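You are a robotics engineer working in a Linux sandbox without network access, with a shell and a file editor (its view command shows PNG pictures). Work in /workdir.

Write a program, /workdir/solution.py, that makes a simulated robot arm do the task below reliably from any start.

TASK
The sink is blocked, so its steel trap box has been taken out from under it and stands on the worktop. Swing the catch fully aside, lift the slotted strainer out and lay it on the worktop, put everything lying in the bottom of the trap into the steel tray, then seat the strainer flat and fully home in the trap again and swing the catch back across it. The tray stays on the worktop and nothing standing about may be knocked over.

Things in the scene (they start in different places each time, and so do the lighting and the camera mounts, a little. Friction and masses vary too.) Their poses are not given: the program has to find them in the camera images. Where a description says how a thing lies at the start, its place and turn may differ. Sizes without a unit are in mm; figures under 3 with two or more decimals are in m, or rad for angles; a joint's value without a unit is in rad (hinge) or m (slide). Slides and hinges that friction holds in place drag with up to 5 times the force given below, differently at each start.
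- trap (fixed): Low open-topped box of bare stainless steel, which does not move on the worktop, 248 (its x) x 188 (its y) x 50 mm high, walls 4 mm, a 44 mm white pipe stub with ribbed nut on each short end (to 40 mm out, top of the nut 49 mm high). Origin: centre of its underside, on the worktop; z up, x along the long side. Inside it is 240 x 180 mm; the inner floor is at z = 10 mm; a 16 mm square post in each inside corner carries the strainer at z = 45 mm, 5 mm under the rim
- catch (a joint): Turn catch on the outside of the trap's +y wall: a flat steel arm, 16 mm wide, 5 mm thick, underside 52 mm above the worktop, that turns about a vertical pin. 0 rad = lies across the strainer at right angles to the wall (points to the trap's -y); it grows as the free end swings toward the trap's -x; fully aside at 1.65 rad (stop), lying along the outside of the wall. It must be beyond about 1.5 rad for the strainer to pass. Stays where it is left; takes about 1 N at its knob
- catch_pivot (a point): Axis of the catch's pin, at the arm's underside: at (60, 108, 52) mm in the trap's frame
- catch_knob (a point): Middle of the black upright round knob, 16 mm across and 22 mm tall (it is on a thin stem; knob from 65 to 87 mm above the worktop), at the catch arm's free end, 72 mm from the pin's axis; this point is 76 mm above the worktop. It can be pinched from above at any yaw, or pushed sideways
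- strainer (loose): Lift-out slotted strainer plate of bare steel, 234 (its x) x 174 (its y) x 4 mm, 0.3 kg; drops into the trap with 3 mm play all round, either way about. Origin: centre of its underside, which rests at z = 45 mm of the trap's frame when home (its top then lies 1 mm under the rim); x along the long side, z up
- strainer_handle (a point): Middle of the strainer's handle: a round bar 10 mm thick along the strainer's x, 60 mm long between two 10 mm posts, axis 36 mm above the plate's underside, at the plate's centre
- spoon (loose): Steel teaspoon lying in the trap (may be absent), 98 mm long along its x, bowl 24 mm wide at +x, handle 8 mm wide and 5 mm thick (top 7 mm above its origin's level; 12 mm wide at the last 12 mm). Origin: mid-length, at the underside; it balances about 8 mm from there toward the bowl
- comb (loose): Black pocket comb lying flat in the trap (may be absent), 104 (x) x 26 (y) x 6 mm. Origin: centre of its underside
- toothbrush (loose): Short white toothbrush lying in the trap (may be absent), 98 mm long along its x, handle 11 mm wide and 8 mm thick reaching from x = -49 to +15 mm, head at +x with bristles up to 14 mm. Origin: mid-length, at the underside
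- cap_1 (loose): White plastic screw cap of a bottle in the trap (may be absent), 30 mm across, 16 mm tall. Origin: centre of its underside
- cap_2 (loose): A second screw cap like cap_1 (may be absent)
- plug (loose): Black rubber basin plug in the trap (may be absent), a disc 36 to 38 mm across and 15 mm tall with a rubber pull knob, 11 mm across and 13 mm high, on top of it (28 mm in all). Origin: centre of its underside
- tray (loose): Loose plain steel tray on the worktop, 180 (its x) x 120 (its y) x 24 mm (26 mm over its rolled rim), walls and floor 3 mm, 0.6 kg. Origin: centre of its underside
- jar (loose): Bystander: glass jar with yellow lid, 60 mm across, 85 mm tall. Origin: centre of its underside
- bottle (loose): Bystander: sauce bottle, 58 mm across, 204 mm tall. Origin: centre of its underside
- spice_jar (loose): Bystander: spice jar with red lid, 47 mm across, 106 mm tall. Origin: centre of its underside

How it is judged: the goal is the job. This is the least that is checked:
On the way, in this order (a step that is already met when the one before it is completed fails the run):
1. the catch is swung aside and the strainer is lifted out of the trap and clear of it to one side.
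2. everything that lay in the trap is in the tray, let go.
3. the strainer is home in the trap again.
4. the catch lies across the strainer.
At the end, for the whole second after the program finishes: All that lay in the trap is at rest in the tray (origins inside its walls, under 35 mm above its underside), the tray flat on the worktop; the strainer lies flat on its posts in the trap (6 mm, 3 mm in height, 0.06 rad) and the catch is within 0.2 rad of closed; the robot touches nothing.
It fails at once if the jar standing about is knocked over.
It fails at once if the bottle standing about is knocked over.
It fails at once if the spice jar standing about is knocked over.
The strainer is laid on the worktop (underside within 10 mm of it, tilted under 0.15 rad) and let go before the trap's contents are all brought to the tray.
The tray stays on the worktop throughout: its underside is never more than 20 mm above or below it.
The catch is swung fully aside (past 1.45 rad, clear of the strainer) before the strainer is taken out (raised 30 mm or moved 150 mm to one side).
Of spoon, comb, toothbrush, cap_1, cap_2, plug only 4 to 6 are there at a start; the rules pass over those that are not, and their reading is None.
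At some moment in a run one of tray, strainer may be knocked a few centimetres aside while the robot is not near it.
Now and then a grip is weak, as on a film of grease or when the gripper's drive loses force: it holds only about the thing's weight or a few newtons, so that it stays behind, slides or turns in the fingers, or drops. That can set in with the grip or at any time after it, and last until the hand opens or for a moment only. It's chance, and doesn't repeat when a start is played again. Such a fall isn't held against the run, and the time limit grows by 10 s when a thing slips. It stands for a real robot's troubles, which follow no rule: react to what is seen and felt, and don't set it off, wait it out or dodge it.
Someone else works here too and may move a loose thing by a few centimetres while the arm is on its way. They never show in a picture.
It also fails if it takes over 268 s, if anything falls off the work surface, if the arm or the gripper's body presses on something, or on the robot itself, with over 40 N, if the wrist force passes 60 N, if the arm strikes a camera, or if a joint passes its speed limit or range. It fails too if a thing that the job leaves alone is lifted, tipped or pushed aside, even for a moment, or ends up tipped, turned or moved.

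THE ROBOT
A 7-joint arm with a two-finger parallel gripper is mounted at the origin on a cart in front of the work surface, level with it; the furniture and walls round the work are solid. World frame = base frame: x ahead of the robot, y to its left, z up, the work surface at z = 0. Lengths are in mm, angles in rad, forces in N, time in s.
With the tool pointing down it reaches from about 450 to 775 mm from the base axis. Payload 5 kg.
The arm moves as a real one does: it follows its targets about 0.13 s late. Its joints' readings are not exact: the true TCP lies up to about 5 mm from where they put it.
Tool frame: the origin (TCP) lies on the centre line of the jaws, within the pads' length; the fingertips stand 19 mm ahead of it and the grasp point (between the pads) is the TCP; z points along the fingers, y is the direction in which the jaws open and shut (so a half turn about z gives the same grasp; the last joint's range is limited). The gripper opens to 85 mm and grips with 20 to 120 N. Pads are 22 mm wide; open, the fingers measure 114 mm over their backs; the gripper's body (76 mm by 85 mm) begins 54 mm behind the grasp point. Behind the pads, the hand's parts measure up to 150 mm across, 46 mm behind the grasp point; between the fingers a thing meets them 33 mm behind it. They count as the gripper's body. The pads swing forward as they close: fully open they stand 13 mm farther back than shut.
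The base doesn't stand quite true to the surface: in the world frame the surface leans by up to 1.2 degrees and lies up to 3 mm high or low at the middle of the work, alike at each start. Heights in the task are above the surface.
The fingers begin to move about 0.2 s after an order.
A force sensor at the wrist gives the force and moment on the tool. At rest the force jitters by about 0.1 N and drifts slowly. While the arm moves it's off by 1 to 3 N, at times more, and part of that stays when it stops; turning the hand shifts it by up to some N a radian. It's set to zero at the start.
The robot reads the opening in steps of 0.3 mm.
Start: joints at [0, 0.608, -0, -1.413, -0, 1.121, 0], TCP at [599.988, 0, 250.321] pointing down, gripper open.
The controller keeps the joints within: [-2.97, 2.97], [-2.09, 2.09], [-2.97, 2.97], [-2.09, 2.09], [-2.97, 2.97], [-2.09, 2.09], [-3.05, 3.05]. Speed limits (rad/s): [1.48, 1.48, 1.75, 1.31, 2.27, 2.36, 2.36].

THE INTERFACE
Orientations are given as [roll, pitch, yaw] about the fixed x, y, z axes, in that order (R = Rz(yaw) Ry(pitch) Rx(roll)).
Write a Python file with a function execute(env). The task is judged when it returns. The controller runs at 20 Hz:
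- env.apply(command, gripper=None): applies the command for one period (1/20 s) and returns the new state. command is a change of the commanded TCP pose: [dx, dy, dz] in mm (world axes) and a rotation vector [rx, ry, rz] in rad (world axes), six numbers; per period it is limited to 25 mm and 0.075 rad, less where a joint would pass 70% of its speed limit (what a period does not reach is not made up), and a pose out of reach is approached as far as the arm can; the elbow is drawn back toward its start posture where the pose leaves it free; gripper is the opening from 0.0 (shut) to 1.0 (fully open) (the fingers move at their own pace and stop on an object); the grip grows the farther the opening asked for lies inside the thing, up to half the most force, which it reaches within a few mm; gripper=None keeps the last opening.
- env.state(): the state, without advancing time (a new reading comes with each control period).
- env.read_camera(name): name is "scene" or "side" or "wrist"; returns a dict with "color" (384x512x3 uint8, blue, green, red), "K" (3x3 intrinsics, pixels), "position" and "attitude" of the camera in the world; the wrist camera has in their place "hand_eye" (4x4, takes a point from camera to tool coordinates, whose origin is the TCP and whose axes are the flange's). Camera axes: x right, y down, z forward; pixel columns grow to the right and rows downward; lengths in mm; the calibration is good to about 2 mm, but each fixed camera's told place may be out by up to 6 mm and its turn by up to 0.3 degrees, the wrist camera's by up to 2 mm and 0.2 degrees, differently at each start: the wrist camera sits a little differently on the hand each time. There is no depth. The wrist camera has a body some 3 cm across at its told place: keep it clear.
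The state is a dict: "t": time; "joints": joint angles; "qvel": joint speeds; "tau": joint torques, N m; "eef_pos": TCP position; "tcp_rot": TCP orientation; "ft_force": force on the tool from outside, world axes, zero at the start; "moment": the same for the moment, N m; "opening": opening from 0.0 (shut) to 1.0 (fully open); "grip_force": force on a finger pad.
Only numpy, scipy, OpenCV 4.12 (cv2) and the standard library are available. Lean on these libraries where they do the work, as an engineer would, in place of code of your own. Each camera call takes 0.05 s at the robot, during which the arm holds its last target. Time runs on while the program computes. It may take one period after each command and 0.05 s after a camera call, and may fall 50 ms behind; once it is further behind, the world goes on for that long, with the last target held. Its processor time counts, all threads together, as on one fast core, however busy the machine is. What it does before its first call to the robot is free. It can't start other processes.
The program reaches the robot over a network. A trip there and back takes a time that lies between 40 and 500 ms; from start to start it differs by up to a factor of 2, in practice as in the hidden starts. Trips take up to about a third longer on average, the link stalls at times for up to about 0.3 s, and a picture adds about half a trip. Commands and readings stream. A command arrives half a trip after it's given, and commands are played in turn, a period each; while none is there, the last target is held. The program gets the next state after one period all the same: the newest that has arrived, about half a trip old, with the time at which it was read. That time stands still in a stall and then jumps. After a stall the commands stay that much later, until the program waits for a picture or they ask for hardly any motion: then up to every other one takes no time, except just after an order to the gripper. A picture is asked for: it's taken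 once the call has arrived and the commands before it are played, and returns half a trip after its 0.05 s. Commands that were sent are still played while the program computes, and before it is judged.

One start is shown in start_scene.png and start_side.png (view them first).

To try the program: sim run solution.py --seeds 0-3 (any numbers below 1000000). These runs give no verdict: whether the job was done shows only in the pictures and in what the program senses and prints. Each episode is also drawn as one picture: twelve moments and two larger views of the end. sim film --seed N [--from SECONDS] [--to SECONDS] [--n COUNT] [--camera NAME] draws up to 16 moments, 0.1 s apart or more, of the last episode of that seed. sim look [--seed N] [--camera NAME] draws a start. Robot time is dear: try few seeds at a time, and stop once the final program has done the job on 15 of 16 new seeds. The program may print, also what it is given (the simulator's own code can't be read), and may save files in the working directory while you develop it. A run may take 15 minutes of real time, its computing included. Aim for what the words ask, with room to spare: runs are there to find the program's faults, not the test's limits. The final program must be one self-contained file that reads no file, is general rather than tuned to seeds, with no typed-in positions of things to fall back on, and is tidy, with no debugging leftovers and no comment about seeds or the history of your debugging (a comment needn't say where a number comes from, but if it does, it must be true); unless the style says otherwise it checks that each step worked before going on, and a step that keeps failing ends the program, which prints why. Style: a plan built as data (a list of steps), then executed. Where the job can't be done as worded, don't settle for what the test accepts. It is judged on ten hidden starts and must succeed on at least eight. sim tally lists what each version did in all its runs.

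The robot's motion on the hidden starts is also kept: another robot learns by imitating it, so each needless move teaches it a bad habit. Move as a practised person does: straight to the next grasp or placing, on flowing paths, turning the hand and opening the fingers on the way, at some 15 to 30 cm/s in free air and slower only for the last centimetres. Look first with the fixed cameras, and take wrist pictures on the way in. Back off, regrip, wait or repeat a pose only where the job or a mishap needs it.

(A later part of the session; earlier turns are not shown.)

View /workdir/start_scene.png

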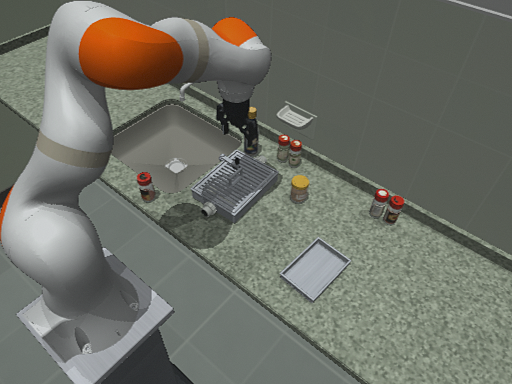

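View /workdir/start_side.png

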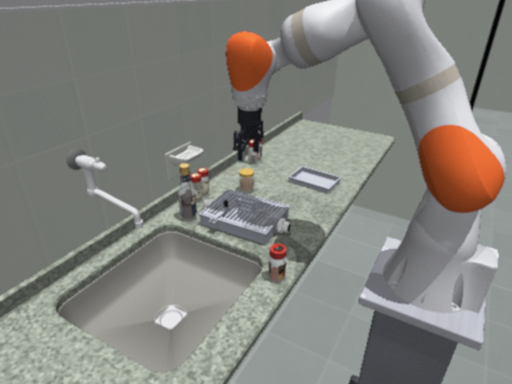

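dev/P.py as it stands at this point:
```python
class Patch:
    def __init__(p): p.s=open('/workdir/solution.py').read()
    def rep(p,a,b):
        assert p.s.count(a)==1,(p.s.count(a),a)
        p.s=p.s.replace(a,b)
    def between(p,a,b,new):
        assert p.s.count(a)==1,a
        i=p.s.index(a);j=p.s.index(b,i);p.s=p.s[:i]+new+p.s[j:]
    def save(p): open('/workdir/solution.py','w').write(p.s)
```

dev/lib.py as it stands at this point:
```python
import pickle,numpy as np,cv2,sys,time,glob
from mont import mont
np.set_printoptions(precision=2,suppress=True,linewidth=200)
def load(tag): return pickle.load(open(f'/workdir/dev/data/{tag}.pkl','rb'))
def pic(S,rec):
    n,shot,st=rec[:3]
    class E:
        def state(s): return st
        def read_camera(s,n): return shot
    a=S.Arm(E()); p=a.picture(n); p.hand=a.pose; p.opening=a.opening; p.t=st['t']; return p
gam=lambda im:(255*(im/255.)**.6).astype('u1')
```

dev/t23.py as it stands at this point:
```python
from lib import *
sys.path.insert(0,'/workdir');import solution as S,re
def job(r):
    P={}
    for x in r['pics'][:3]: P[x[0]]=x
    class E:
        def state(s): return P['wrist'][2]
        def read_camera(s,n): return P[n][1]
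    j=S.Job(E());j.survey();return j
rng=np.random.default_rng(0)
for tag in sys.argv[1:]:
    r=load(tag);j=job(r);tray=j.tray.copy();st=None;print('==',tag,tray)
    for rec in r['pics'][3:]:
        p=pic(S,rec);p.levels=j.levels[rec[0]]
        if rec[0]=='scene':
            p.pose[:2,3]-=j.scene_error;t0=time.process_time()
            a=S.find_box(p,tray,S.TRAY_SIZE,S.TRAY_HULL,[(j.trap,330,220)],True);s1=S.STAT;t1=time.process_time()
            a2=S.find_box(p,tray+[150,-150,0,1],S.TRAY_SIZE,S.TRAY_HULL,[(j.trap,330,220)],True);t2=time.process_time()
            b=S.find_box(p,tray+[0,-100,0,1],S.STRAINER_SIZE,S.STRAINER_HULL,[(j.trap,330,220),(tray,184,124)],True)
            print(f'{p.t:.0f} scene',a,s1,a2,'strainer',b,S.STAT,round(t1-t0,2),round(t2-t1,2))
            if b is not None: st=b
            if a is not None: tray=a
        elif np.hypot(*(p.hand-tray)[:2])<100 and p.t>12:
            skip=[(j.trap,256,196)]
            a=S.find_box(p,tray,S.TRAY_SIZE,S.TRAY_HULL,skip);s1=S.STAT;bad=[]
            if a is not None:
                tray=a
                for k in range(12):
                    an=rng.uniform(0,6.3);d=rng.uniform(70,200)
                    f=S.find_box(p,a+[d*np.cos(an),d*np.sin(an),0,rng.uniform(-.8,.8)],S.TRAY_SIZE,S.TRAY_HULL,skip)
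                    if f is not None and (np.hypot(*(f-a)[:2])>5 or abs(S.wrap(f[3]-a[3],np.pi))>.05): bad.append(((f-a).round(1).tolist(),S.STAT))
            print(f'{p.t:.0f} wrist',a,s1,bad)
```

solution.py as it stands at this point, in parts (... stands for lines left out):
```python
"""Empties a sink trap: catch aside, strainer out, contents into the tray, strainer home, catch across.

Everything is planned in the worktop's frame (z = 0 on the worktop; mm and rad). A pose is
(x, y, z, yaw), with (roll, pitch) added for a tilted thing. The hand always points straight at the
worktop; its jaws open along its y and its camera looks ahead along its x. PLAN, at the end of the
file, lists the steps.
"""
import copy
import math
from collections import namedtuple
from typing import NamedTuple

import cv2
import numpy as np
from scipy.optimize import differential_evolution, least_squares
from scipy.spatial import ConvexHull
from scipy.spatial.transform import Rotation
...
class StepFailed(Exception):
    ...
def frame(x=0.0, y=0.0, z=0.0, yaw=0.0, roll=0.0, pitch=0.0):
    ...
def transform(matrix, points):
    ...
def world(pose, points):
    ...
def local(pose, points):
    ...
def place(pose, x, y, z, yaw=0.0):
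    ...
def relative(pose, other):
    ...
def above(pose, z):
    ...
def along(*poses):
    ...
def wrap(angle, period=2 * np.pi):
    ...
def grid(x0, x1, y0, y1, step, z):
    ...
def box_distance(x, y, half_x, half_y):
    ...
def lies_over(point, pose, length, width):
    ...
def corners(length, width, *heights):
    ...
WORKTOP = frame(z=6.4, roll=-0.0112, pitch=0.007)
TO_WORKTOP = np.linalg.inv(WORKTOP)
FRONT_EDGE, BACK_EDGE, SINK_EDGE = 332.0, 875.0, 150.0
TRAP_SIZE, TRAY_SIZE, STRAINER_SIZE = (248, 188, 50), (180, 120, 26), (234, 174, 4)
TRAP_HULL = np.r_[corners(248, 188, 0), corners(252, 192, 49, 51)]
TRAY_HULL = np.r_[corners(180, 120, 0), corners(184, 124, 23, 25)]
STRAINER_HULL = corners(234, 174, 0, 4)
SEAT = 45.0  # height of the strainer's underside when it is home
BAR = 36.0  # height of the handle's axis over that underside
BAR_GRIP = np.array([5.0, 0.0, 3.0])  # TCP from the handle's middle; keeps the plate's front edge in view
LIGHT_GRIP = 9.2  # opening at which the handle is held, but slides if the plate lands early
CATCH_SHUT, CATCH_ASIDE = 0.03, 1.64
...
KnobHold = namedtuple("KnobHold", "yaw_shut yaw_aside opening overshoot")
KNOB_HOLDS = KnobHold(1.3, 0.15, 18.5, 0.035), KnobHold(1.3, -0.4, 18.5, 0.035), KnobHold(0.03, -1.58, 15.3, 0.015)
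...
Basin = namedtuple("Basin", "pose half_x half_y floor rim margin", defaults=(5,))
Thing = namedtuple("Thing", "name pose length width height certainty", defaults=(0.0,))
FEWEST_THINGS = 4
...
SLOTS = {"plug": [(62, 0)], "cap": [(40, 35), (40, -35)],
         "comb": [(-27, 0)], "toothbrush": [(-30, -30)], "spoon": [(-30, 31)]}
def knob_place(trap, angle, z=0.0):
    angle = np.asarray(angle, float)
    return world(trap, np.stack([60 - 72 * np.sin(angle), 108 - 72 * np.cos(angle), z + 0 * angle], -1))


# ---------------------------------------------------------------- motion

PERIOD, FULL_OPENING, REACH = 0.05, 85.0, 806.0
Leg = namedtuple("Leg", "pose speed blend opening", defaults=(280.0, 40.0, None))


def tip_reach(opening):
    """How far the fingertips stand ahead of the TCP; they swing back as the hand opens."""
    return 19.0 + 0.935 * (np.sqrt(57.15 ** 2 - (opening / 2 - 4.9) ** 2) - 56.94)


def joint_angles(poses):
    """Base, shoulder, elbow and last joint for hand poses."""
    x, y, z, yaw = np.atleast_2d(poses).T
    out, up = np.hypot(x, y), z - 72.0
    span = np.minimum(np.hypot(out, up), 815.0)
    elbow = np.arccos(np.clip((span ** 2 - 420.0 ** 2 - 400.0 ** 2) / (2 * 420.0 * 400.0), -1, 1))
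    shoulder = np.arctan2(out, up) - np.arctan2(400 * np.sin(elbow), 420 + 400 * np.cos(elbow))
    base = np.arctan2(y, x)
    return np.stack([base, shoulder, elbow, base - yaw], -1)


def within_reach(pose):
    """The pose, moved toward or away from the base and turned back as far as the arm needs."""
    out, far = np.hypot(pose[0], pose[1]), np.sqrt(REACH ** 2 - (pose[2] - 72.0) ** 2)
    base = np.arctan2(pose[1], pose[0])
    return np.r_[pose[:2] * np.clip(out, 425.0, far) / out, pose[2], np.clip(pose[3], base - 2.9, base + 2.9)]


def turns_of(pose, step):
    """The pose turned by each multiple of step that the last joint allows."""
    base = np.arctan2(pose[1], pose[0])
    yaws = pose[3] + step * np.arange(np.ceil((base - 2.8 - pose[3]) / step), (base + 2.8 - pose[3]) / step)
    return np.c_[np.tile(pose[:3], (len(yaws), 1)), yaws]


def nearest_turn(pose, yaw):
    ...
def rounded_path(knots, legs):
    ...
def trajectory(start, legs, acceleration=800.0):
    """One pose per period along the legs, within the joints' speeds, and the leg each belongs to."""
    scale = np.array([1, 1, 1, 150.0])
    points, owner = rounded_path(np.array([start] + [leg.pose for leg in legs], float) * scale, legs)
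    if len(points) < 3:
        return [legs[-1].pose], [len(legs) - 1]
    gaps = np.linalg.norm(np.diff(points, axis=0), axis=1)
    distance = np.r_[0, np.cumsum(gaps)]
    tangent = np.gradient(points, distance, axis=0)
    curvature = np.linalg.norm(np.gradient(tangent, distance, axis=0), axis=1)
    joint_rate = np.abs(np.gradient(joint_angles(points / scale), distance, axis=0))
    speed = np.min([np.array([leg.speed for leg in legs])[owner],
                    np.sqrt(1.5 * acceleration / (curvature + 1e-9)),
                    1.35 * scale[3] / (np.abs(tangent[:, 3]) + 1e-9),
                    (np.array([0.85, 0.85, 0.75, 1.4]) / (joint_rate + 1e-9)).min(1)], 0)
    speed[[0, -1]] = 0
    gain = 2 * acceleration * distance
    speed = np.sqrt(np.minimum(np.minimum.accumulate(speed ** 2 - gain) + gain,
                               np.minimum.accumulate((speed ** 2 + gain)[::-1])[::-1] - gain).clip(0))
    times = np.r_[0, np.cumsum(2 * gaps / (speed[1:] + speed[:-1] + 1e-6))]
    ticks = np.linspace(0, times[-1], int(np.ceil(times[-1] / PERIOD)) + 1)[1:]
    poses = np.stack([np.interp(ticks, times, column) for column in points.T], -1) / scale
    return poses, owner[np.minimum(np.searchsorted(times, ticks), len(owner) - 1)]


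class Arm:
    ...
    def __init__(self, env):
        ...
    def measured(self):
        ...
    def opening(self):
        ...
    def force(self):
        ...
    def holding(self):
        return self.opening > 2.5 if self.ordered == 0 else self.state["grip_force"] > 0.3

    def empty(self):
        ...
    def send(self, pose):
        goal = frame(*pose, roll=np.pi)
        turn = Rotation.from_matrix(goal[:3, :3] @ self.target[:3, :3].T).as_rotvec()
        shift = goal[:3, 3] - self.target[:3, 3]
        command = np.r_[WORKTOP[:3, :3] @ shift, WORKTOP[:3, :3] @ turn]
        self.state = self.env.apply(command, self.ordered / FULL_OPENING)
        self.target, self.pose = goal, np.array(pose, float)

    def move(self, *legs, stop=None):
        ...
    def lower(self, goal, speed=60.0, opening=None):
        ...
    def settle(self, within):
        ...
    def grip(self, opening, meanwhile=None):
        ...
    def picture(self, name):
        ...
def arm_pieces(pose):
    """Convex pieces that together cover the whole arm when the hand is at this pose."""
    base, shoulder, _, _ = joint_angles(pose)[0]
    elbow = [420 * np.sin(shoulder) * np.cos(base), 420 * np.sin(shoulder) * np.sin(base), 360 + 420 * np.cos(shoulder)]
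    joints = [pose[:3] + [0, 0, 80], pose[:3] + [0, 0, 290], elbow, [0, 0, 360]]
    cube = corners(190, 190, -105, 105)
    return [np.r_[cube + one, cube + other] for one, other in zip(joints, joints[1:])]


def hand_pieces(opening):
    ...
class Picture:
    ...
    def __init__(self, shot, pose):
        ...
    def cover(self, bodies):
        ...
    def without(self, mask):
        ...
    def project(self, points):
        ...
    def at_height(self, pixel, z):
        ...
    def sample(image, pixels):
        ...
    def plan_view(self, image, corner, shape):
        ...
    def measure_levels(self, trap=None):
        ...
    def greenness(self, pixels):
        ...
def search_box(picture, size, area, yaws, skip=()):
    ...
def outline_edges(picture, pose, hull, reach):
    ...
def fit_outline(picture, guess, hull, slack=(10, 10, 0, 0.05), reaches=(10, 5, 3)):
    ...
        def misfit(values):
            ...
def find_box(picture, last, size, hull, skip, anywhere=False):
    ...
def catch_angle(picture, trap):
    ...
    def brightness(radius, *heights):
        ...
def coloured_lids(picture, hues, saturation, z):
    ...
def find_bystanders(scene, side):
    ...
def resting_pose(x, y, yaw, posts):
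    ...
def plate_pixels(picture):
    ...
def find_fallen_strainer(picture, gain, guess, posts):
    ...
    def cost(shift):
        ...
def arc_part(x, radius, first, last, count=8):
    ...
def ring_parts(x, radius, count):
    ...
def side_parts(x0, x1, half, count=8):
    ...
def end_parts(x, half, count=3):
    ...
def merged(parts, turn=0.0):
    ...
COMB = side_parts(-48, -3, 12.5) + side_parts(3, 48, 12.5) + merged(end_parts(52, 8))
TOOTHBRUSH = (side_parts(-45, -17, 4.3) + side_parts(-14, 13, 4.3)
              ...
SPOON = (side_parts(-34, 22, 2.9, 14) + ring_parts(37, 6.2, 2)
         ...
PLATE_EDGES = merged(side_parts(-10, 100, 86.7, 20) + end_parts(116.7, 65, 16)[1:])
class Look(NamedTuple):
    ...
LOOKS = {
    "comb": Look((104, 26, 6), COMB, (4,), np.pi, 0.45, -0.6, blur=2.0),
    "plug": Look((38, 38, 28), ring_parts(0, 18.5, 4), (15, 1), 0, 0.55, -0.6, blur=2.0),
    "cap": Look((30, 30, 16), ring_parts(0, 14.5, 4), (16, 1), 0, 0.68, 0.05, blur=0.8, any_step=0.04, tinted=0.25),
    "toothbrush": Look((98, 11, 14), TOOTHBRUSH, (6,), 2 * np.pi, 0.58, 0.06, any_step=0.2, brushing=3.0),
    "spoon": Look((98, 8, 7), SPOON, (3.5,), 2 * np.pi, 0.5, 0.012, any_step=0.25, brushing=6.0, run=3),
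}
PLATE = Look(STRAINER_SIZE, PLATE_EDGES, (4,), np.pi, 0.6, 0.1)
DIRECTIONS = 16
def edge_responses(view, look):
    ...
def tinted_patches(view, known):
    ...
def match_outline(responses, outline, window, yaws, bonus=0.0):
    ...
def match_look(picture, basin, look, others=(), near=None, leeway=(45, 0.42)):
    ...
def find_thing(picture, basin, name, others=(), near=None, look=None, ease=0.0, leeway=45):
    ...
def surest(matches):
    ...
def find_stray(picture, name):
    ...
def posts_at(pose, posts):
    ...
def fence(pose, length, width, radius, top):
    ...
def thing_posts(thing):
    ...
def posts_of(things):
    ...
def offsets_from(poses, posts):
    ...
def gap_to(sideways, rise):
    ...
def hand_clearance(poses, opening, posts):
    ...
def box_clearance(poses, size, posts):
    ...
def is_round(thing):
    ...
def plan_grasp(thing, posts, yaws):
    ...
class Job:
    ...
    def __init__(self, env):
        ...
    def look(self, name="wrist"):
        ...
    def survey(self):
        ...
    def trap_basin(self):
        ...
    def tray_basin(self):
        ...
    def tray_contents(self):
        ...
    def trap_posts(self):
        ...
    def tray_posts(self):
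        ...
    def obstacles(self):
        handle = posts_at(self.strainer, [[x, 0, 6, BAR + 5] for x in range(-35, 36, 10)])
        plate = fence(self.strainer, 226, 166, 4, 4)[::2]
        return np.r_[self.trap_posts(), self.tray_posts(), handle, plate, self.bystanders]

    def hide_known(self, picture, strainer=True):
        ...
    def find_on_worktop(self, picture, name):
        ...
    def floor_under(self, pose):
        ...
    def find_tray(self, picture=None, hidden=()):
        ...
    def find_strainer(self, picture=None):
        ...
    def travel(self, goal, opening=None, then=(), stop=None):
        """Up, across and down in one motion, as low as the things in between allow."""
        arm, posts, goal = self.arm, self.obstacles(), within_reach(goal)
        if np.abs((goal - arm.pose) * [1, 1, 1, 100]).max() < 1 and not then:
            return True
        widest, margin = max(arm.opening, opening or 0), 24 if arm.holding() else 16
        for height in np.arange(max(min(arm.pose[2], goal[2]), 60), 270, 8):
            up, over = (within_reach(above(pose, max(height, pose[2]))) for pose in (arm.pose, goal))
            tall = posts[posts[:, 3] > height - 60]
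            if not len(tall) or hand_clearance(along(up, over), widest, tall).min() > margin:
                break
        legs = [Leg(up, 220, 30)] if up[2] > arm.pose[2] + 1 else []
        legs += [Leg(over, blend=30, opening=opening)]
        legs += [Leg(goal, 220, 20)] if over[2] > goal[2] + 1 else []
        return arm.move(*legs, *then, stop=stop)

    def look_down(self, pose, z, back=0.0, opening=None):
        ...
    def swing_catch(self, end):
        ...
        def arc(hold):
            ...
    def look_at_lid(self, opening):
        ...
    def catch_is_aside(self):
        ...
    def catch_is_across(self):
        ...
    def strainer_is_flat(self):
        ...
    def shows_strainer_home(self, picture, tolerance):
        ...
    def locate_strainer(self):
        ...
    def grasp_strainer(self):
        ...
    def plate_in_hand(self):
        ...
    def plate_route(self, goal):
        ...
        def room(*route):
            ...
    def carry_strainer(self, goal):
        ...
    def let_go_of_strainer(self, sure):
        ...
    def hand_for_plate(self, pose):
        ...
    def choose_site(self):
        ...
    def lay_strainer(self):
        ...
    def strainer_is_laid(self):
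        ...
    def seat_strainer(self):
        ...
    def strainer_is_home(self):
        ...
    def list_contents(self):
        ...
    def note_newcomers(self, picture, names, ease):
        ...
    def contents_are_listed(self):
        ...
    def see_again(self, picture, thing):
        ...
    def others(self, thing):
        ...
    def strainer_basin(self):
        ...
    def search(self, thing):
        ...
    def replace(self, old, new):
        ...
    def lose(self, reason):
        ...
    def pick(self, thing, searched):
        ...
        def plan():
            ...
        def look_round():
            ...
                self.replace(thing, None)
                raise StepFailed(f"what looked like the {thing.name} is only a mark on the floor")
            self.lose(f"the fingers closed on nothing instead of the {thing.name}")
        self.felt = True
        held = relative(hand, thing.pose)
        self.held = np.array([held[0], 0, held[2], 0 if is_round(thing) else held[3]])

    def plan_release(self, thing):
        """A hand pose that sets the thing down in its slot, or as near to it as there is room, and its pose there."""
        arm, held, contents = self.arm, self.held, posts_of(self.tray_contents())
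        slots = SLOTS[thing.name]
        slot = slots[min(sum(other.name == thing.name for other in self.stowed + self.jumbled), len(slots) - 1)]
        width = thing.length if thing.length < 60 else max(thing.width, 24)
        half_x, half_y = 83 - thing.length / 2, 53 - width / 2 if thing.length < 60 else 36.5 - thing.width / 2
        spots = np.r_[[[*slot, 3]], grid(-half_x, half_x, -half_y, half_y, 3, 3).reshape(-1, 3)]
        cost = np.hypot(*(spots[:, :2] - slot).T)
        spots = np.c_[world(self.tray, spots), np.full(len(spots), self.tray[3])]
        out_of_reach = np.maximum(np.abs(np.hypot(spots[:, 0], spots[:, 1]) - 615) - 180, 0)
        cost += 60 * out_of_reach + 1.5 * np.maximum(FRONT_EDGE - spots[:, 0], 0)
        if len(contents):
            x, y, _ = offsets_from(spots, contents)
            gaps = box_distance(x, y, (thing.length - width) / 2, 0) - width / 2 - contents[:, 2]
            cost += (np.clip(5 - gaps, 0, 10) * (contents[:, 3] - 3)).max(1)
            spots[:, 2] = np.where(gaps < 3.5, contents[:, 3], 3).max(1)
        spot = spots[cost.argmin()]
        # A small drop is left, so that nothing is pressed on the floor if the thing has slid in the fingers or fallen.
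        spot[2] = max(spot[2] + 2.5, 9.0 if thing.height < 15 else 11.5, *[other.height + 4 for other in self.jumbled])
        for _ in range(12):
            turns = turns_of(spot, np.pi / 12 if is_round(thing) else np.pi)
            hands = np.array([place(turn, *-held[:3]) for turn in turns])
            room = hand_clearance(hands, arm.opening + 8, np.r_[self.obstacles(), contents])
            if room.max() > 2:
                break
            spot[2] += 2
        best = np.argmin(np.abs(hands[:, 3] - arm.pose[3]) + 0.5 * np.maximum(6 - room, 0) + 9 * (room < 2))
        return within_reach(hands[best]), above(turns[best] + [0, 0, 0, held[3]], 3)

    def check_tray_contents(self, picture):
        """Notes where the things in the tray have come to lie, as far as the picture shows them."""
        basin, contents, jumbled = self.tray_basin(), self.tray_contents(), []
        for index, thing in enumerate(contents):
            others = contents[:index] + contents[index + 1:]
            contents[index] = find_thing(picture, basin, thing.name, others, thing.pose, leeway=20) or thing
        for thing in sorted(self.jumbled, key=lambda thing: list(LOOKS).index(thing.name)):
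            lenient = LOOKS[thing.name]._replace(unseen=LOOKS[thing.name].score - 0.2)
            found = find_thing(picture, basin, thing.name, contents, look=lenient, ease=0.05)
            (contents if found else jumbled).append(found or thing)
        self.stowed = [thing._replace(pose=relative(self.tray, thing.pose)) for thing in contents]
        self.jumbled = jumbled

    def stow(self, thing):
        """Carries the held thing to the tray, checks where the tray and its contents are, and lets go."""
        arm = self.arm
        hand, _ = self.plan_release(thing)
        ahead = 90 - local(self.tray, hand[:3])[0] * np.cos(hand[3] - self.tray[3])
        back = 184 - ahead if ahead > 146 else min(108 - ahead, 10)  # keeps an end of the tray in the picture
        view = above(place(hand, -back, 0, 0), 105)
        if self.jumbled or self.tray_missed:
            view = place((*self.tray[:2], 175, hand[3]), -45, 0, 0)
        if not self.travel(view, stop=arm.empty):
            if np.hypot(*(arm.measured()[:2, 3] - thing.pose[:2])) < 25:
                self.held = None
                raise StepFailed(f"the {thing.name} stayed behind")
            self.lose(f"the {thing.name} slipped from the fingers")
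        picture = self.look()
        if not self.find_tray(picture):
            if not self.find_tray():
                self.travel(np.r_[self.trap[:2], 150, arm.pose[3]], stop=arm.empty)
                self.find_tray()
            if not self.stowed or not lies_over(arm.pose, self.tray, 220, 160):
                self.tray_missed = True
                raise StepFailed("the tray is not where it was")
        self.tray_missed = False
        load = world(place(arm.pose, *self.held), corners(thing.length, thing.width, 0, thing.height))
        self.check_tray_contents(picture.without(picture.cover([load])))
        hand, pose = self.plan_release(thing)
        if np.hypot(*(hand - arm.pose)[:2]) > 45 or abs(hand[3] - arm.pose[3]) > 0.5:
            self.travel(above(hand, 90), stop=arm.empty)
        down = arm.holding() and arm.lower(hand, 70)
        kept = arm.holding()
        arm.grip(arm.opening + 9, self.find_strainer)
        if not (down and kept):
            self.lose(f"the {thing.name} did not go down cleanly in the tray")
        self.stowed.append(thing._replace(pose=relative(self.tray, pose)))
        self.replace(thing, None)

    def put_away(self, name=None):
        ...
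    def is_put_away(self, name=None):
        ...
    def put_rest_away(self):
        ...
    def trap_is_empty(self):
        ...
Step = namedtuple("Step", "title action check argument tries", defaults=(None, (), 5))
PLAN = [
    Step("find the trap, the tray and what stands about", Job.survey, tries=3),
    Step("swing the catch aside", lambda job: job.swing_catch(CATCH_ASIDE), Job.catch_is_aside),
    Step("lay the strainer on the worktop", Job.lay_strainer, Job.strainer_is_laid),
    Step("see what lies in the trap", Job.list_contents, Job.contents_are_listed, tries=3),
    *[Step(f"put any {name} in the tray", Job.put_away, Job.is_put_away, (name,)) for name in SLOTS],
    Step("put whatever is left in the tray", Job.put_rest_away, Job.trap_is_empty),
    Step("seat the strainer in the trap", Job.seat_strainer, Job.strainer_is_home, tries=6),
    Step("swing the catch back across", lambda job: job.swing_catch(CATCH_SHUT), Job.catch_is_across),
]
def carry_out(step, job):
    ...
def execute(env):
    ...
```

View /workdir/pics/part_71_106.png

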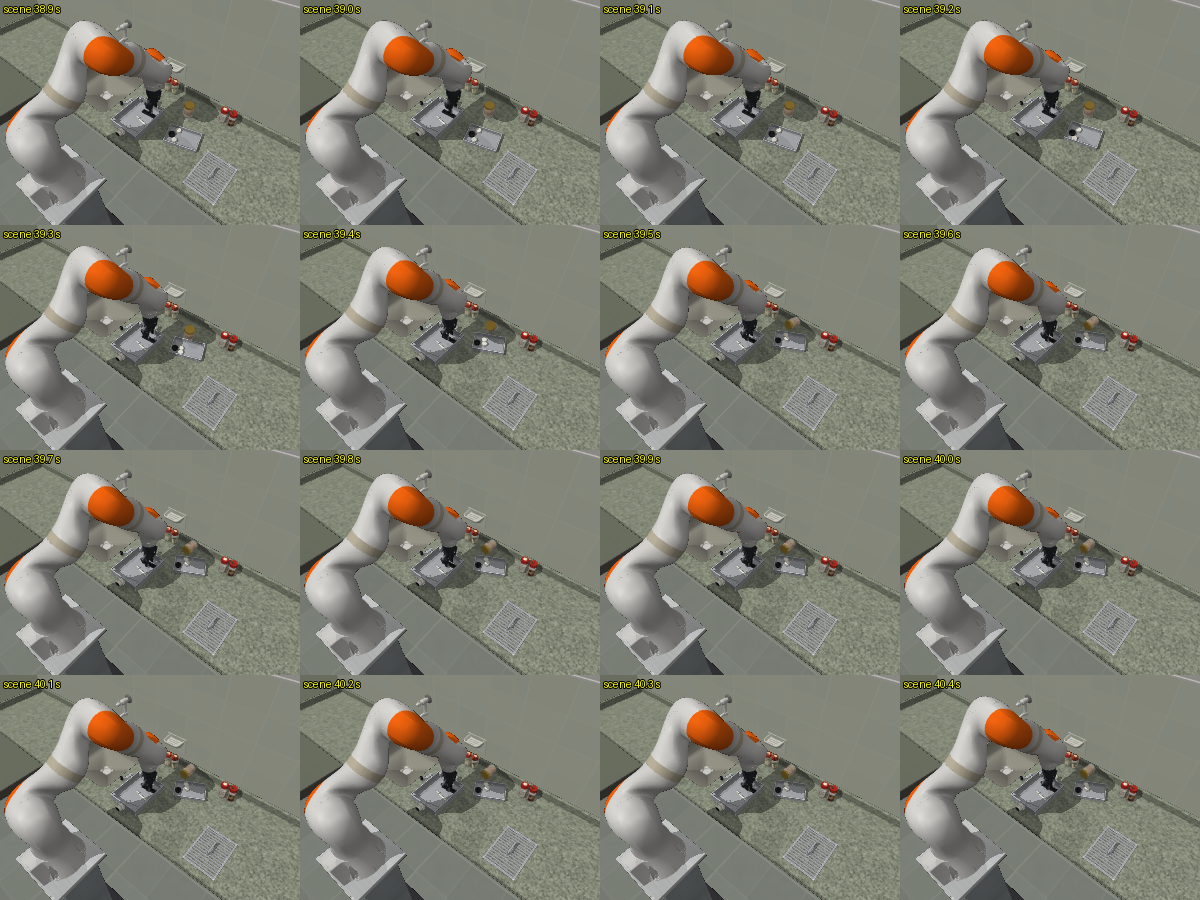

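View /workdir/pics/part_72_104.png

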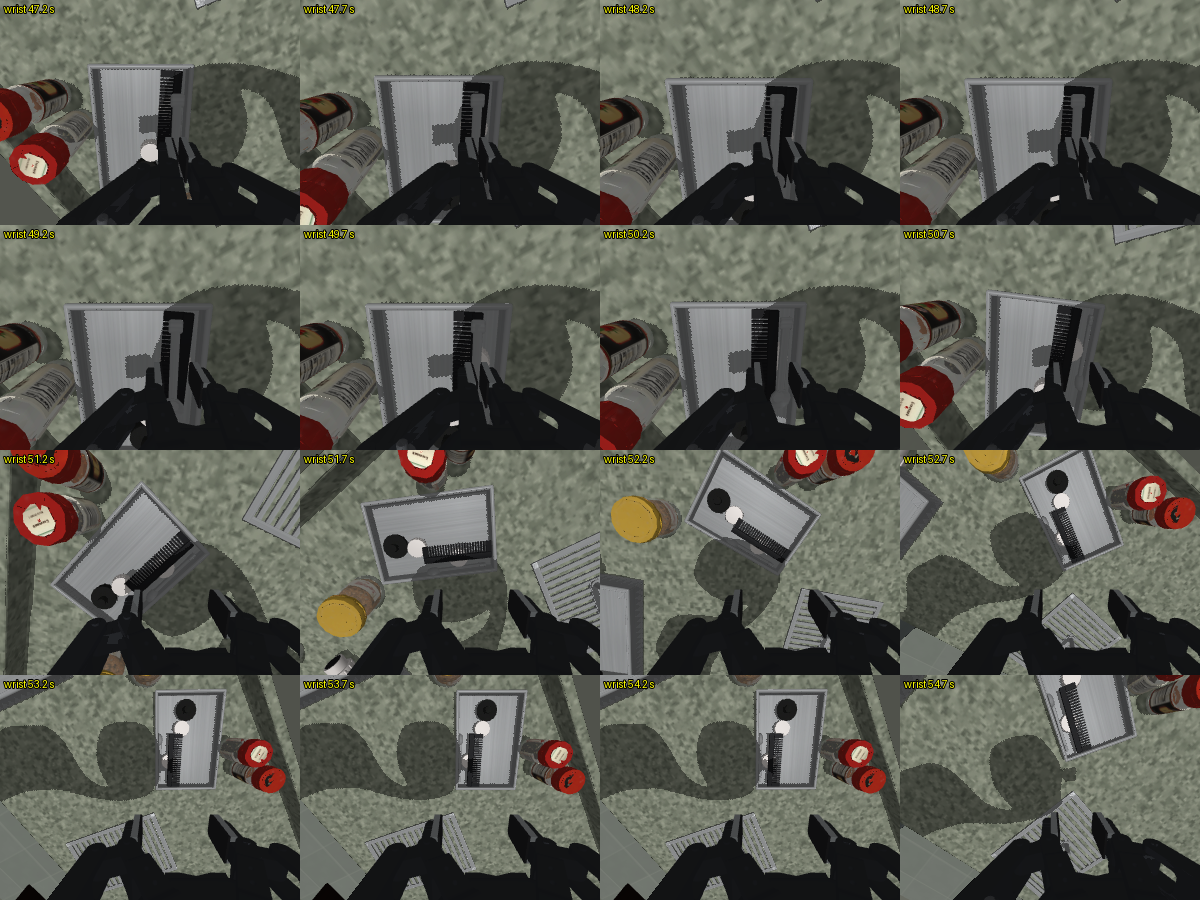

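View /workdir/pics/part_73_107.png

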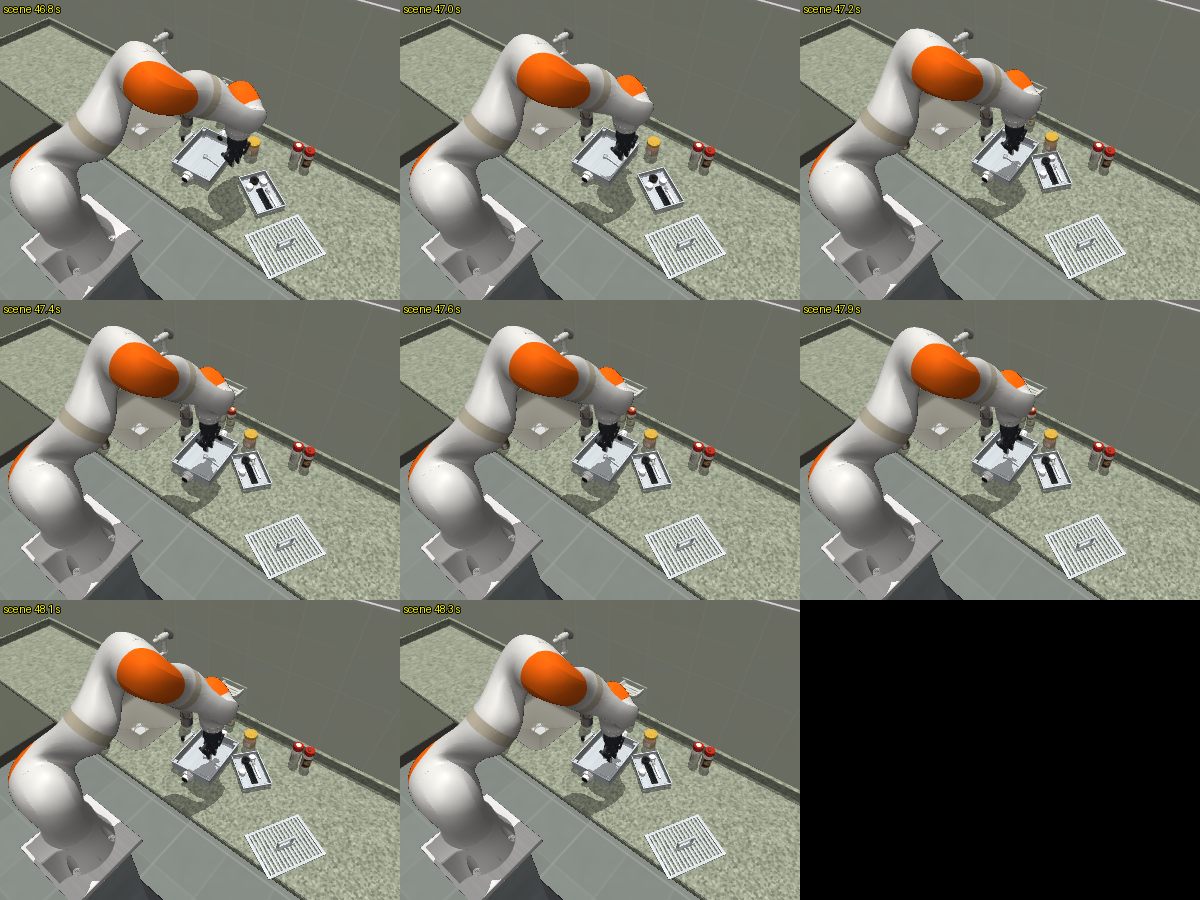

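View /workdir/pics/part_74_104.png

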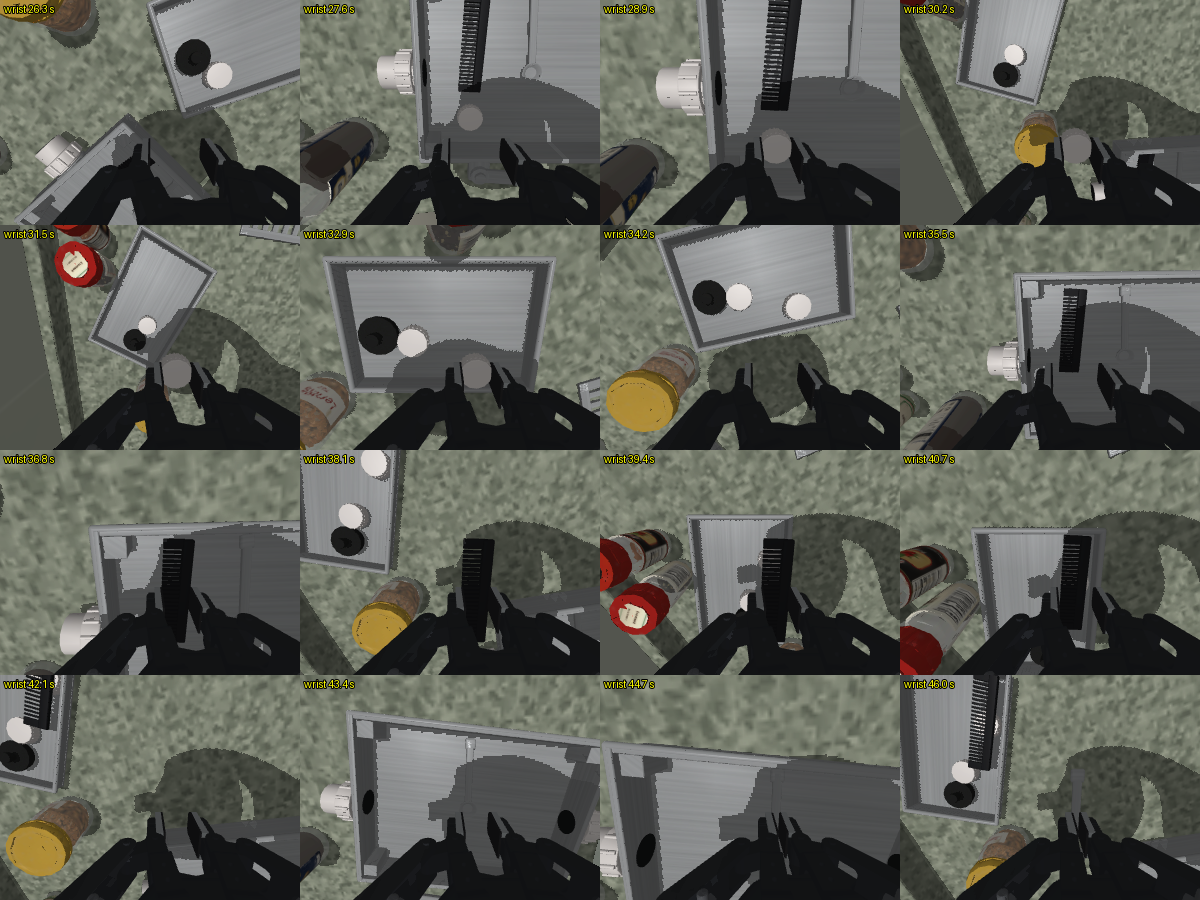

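```bash
cd /workdir && cp solution.py dev/sol_val1.py && cd dev && python3 - <<'E'
from P import *
p=Patch();rep=p.rep;between=p.between
rep('''(x, y, z, yaw), with (roll, pitch) added for a tilted thing. The hand always points straight at the
worktop; its jaws open along its y and its camera looks ahead along its x. PLAN, at the end of the
file, lists the steps.''','''(x, y, z, yaw), with (roll, pitch) added for a tilted thing. The hand points straight at the worktop,
leaning only to get at a tray beyond its upright reach; its jaws open along its y and its camera looks
ahead along its x. PLAN, at the end of the file, lists the steps.''')
rep("PERIOD, FULL_OPENING, REACH = 0.05, 85.0, 806.0\n","PERIOD, FULL_OPENING = 0.05, 85.0\nHAND_LENGTH = 288.0  # from the wrist's centre to the TCP\nLEAN_REACH = 75.0  # how much farther the TCP may go when the hand leans\n")
between("def joint_angles(","def turns_of",'''def upright_reach(z):
    return np.sqrt(806.0 ** 2 - (z - 72.0) ** 2)


def lean(x, y, z):
    """How far the hand has to lean outward for the TCP to get to this point."""
    return np.arcsin(np.maximum(np.hypot(x, y) - upright_reach(z), 0) / HAND_LENGTH)


def joint_angles(poses):
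    """Base, shoulder, elbow, the hand's lean and the last joint for hand poses."""
    x, y, z, yaw = np.atleast_2d(poses).T
    out, up = np.minimum(np.hypot(x, y), upright_reach(z)), z - 72.0
    elbow = np.arccos((out ** 2 + up ** 2 - 420.0 ** 2 - 400.0 ** 2) / (2 * 420.0 * 400.0))
    shoulder = np.arctan2(out, up) - np.arctan2(400 * np.sin(elbow), 420 + 400 * np.cos(elbow))
    base = np.arctan2(y, x)
    return np.stack([base, shoulder, elbow, lean(x, y, z), base - yaw], -1)


def within_reach(pose, extra=0.0):
    """The pose, moved toward or away from the base and turned back as far as the arm needs."""
    out, base = np.hypot(pose[0], pose[1]), np.arctan2(pose[1], pose[0])
    scale = np.clip(out, 425.0, upright_reach(pose[2]) + extra) / out
    return np.r_[pose[:2] * scale, pose[2], np.clip(pose[3], base - 2.9, base + 2.9)]


''')
rep("np.array([0.85, 0.85, 0.75, 1.4])","np.array([0.85, 0.85, 0.75, 0.4, 1.4])")
rep("base, shoulder, _, _ = joint_angles(pose)[0]","base, shoulder = joint_angles(pose)[0, :2]")
rep("pose[:3] + [0, 0, 290]","pose[:3] + [0, 0, HAND_LENGTH]")
rep('''        goal = frame(*pose, roll=np.pi)
''','''        goal = frame(*pose, roll=np.pi)
        sideways = np.array([pose[1], -pose[0], 0]) / np.hypot(pose[0], pose[1])
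        goal[:3, :3] = Rotation.from_rotvec(lean(*pose[:3]) * sideways).as_matrix() @ goal[:3, :3]
''')
rep('''        return self.opening > 2.5 if self.ordered == 0 else self.state["grip_force"] > 0.3
''','''        if self.ordered == LIGHT_GRIP:
            return self.state["grip_force"] > 0.3
        return self.ordered == 0 and self.opening > 2.5
''')
rep("self.obstacles(), within_reach(goal)","self.obstacles(), within_reach(goal, LEAN_REACH)")
rep("(within_reach(above(pose, max(height, pose[2]))) for pose in (arm.pose, goal))","(within_reach(above(pose, max(height, pose[2])), LEAN_REACH) for pose in (arm.pose, goal))")
rep("view = place((*self.tray[:2], 175, hand[3]), -45, 0, 0)","view = within_reach(place((*self.tray[:2], 175, hand[3]), -45, 0, 0))")
rep("handle, plate, self.bystanders]","handle, plate, self.bystanders + [0, 0, 4, 2]]")
between("    def plan_release(self, thing):","    def check_tray_contents",'''    def tray_spots(self, thing):
        """Poses for a thing in the tray, best first: near its slot, easy to reach, and on top of as little as can be."""
        slots, contents = SLOTS[thing.name], posts_of(self.tray_contents())
        slot = slots[min(sum(other.name == thing.name for other in self.stowed + self.jumbled), len(slots) - 1)]
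        width = thing.length if thing.length < 60 else max(thing.width, 24)
        half_x, half_y = 83 - thing.length / 2, 53 - width / 2 if thing.length < 60 else 36.5 - thing.width / 2
        spots = np.r_[[[*slot, 3]], grid(-half_x, half_x, -half_y, half_y, 3, 3).reshape(-1, 3)]
        cost = np.hypot(*(spots[:, :2] - slot).T)
        spots = np.c_[world(self.tray, spots), np.full(len(spots), self.tray[3])]
        out = np.hypot(spots[:, 0], spots[:, 1])
        cost += np.maximum(out - upright_reach(30), 0) + 1.5 * np.maximum(FRONT_EDGE - spots[:, 0], 0)
        if len(contents):
            x, y, _ = offsets_from(spots, contents)
            gaps = box_distance(x, y, (thing.length - width) / 2, 0) - width / 2 - contents[:, 2]
            cost += (np.clip(5 - gaps, 0, 10) * (contents[:, 3] - 3)).max(1)
            spots[:, 2] = np.where(gaps < 3.5, contents[:, 3], 3).max(1)
        order = np.argsort(cost)
        return spots[order[(out[order] > 428) & (out[order] < upright_reach(30) + LEAN_REACH - 5)]]

    def plan_release(self, thing):
        """The hand pose for letting go of a thing in the tray, and the pose in which the thing will lie."""
        arm, posts = self.arm, np.r_[self.obstacles(), posts_of(self.tray_contents())]
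        posts = posts[np.hypot(*(posts[:, :2] - self.tray[:2]).T) < 300]
        # A small drop is left, so that nothing is pressed on the floor if the thing has slid in the fingers or fallen.
        lowest = max([9.0 if thing.height < 15 else 11.5] + [other.height + 4 for other in self.jumbled])
        spots = self.tray_spots(thing)
        for spot in np.r_[spots[:60:4], spots[60::25]]:
            turns = turns_of(spot, np.pi / 12 if is_round(thing) else np.pi)
            hands = np.array([place(turn, *-self.held[:3]) for turn in turns])
            hands[:, 2] += max(2.5, lowest - spot[2]) + lean(*hands[0, :3]) * (15 + thing.length / 3)
            for rise in (0, 3, 7, 12, 20):
                room = hand_clearance(hands + [0, 0, rise, 0], arm.opening + 8, posts)
                if room.max() > 2:
                    best = np.argmin(np.abs(hands[:, 3] - arm.pose[3]) + 0.5 * np.maximum(6 - room, 0) + 9 * (room < 2))
                    return hands[best] + [0, 0, rise, 0], turns[best] + [0, 0, 0, self.held[3]]
        raise StepFailed("the hand cannot get at the tray where it now stands")

''')
rep('''            contents[index] = find_thing(picture, basin, thing.name, others, thing.pose, leeway=20) or thing
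''','''            found = find_thing(picture, basin, thing.name, others, thing.pose, leeway=20) or thing
            contents[index] = found._replace(pose=above(found.pose, thing.pose[2]))
''')
p.save()
E
awk 'length>120{print NR": "$0}' ../solution.py; cat > t31.py <<'E'
from lib import *
sys.path.insert(0,'/workdir');import solution as S
exec(open('t23.py').read().split('rng=')[0].split('import solution as S,re')[1])
# lean direction
class E:
    def state(s): return dict(tcp_rot=[np.pi,0,0],eef_pos=[600,0,250])
    def apply(s,c,g): return s.state()
a=S.Arm(E());a.send(np.array([750,-430,30,.3]));print('tool z',a.target[:3,2],'wrist r',np.hypot(*(a.target[:2,3]-288*a.target[:2,2])))
# release plans for every start and closest pass to bystanders in logged runs
for s in range(24):
    r=load(f'start_{s}');j=job({'pics':[(n,r[n],r['state']) for n in ('scene','side','wrist')]});j.catch=1.63;j.strainer=np.r_[j.choose_site(),0,0];out=[];t0=time.process_time()
    for n,o in (('plug',32.5),('cap',26.6),('cap',26.6),('comb',23.5),('toothbrush',8.6),('spoon',5.3)):
        t=S.Thing(n,None,*S.LOOKS[n].size);j.arm.state=dict(j.arm.state,opening=o/85);j.held=np.array([0,0,-25 if t.height>15 else -20.5,0])
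        h,po=j.plan_release(t);j.stowed.append(t._replace(pose=S.relative(j.tray,po)));out.append(np.r_[S.relative(j.tray,po)[:2],h[2]+j.held[2]].round().astype(int).tolist())
    print(s,out,round(time.process_time()-t0,2))
for tag in 'e_0 e_6 e_7 k_13 m_14 m_15 k_16 m_17 m_18 l_10 l_12 l_23 p_21 q_22 o_20 j_11 i_9 d_3'.split():
    r=load(tag);j=job(r);c=[(S.hand_clearance(np.r_[S.transform(S.TO_WORKTOP,s[2]['eef_pos']),s[2]['tcp_rot'][2]],s[2]['opening']*85,j.bystanders)[0].round(1),round(s[2]['t'],1)) for s in r['steps'][::2]]
    print(tag,[float(x) for x in min(c)],end='; ')
E
python3 t31.py
```

```text
1350:         """Poses for a thing in the tray, best first: near its slot, easy to reach, and on top of as little as can be."""
tool z [ 0.18 -0.1  -0.98] wrist r 804.9049633341815
0 [[62, 0, 12], [40, 35, 12], [40, -35, 12], [-27, 0, 9], [-30, -30, 12], [-30, 31, 9]] 0.02
1 [[62, 0, 12], [40, 35, 12], [40, -35, 12], [-27, 0, 9], [-30, -30, 12], [-30, 31, 9]] 0.02
2 [[62, 0, 12], [40, 35, 12], [40, -35, 12], [-27, 0, 9], [-30, -30, 12], [-30, 31, 9]] 0.03
3 [[62, 0, 12], [40, 35, 12], [40, -35, 12], [-27, 0, 9], [-30, -30, 12], [-30, 31, 9]] 0.04
4 [[62, 0, 12], [40, 35, 12], [40, -35, 12], [-27, 0, 9], [-30, -30, 12], [-30, 31, 9]] 0.02
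5 [[62, 0, 12], [40, 35, 12], [40, -35, 12], [-27, 0, 9], [-30, -30, 12], [-30, 31, 9]] 0.01
6 [[62, 0, 12], [40, 35, 12], [40, -35, 12], [-27, 0, 9], [-30, -30, 12], [-30, 31, 9]] 0.02
7 [[62, 0, 12], [40, 35, 12], [40, -35, 12], [-27, 0, 9], [-30, -30, 12], [-30, 31, 9]] 0.02
8 [[62, 0, 12], [40, 35, 12], [40, -35, 12], [-27, 0, 9], [-30, -30, 12], [-30, 31, 9]] 0.02
9 [[62, 0, 12], [40, 35, 12], [40, -35, 12], [-27, 0, 9], [-30, -30, 12], [-30, 31, 9]] 0.02
10 [[62, 0, 12], [40, 35, 12], [40, -35, 12], [-27, 0, 9], [-30, -30, 12], [-30, 31, 9]] 0.02
11 [[62, 0, 11], [40, 35, 12], [40, -35, 12], [-27, 0, 9], [-30, -30, 12], [-30, 31, 9]] 0.01
12 [[62, 0, 12], [40, 35, 12], [40, -35, 12], [-27, 0, 9], [-30, -30, 12], [-30, 31, 9]] 0.03
13 [[62, 0, 12], [40, 35, 12], [40, -35, 12], [-27, 0, 9], [-30, -30, 16], [-30, 31, 9]] 0.02
14 [[62, 0, 12], [40, 35, 12], [40, -35, 12], [-27, 0, 9], [-30, -30, 29], [-30, 31, 9]] 0.02
15 [[62, 0, 12], [40, 35, 12], [40, -35, 12], [-27, 0, 9], [-30, -30, 12], [-30, 31, 9]] 0.02
16 [[62, 0, 12], [40, 35, 12], [40, -35, 12], [-27, 0, 9], [-30, -30, 12], [-30, 31, 9]] 0.02
17 [[62, 0, 12], [40, 35, 12], [40, -35, 12], [-27, 0, 9], [-30, -30, 12], [-30, 31, 9]] 0.02
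18 [[62, 0, 12], [40, 35, 12], [40, -35, 12], [-27, 0, 9], [-30, -30, 12], [-30, 31, 9]] 0.02
19 [[62, 0, 12], [40, 35, 12], [40, -35, 12], [-27, 0, 9], [-30, -30, 12], [-30, 31, 9]] 0.01
20 [[62, 0, 12], [40, 35, 12], [40, -35, 12], [-27, 0, 9], [-30, -30, 12], [-30, 31, 9]] 0.01
21 [[62, 0, 12], [40, 35, 12], [40, -35, 12], [-27, 0, 9], [-30, -30, 12], [-30, 31, 9]] 0.01
22 [[62, 0, 12], [40, 35, 12], [40, -35, 12], [-27, 0, 9], [-30, -30, 12], [-30, 31, 9]] 0.02
23 [[62, 0, 12], [40, 35, 12], [40, -35, 12], [-27, 0, 9], [-30, -30, 12], [-30, 31, 9]] 0.02
e_0 [39.0, 21.7]; e_6 [46.2, 40.2]; e_7 [10.6, 23.0]; k_13 [18.1, 31.9]; m_14 [2.5, 32.2]; m_15 [46.8, 19.8]; k_16 [59.6, 16.3]; m_17 [53.0, 15.5]; m_18 [28.7, 34.4]; l_10 [5.3, 19.8]; l_12 [3.5, 19.1]; l_23 [12.7, 4.4]; p_21 [17.0, 41.5]; q_22 [44.3, 28.5]; o_20 [53.2, 77.3]; j_11 [10.8, 23.0]; i_9 [13.6, 56.1]; d_3 [23.5, 16.7];
```

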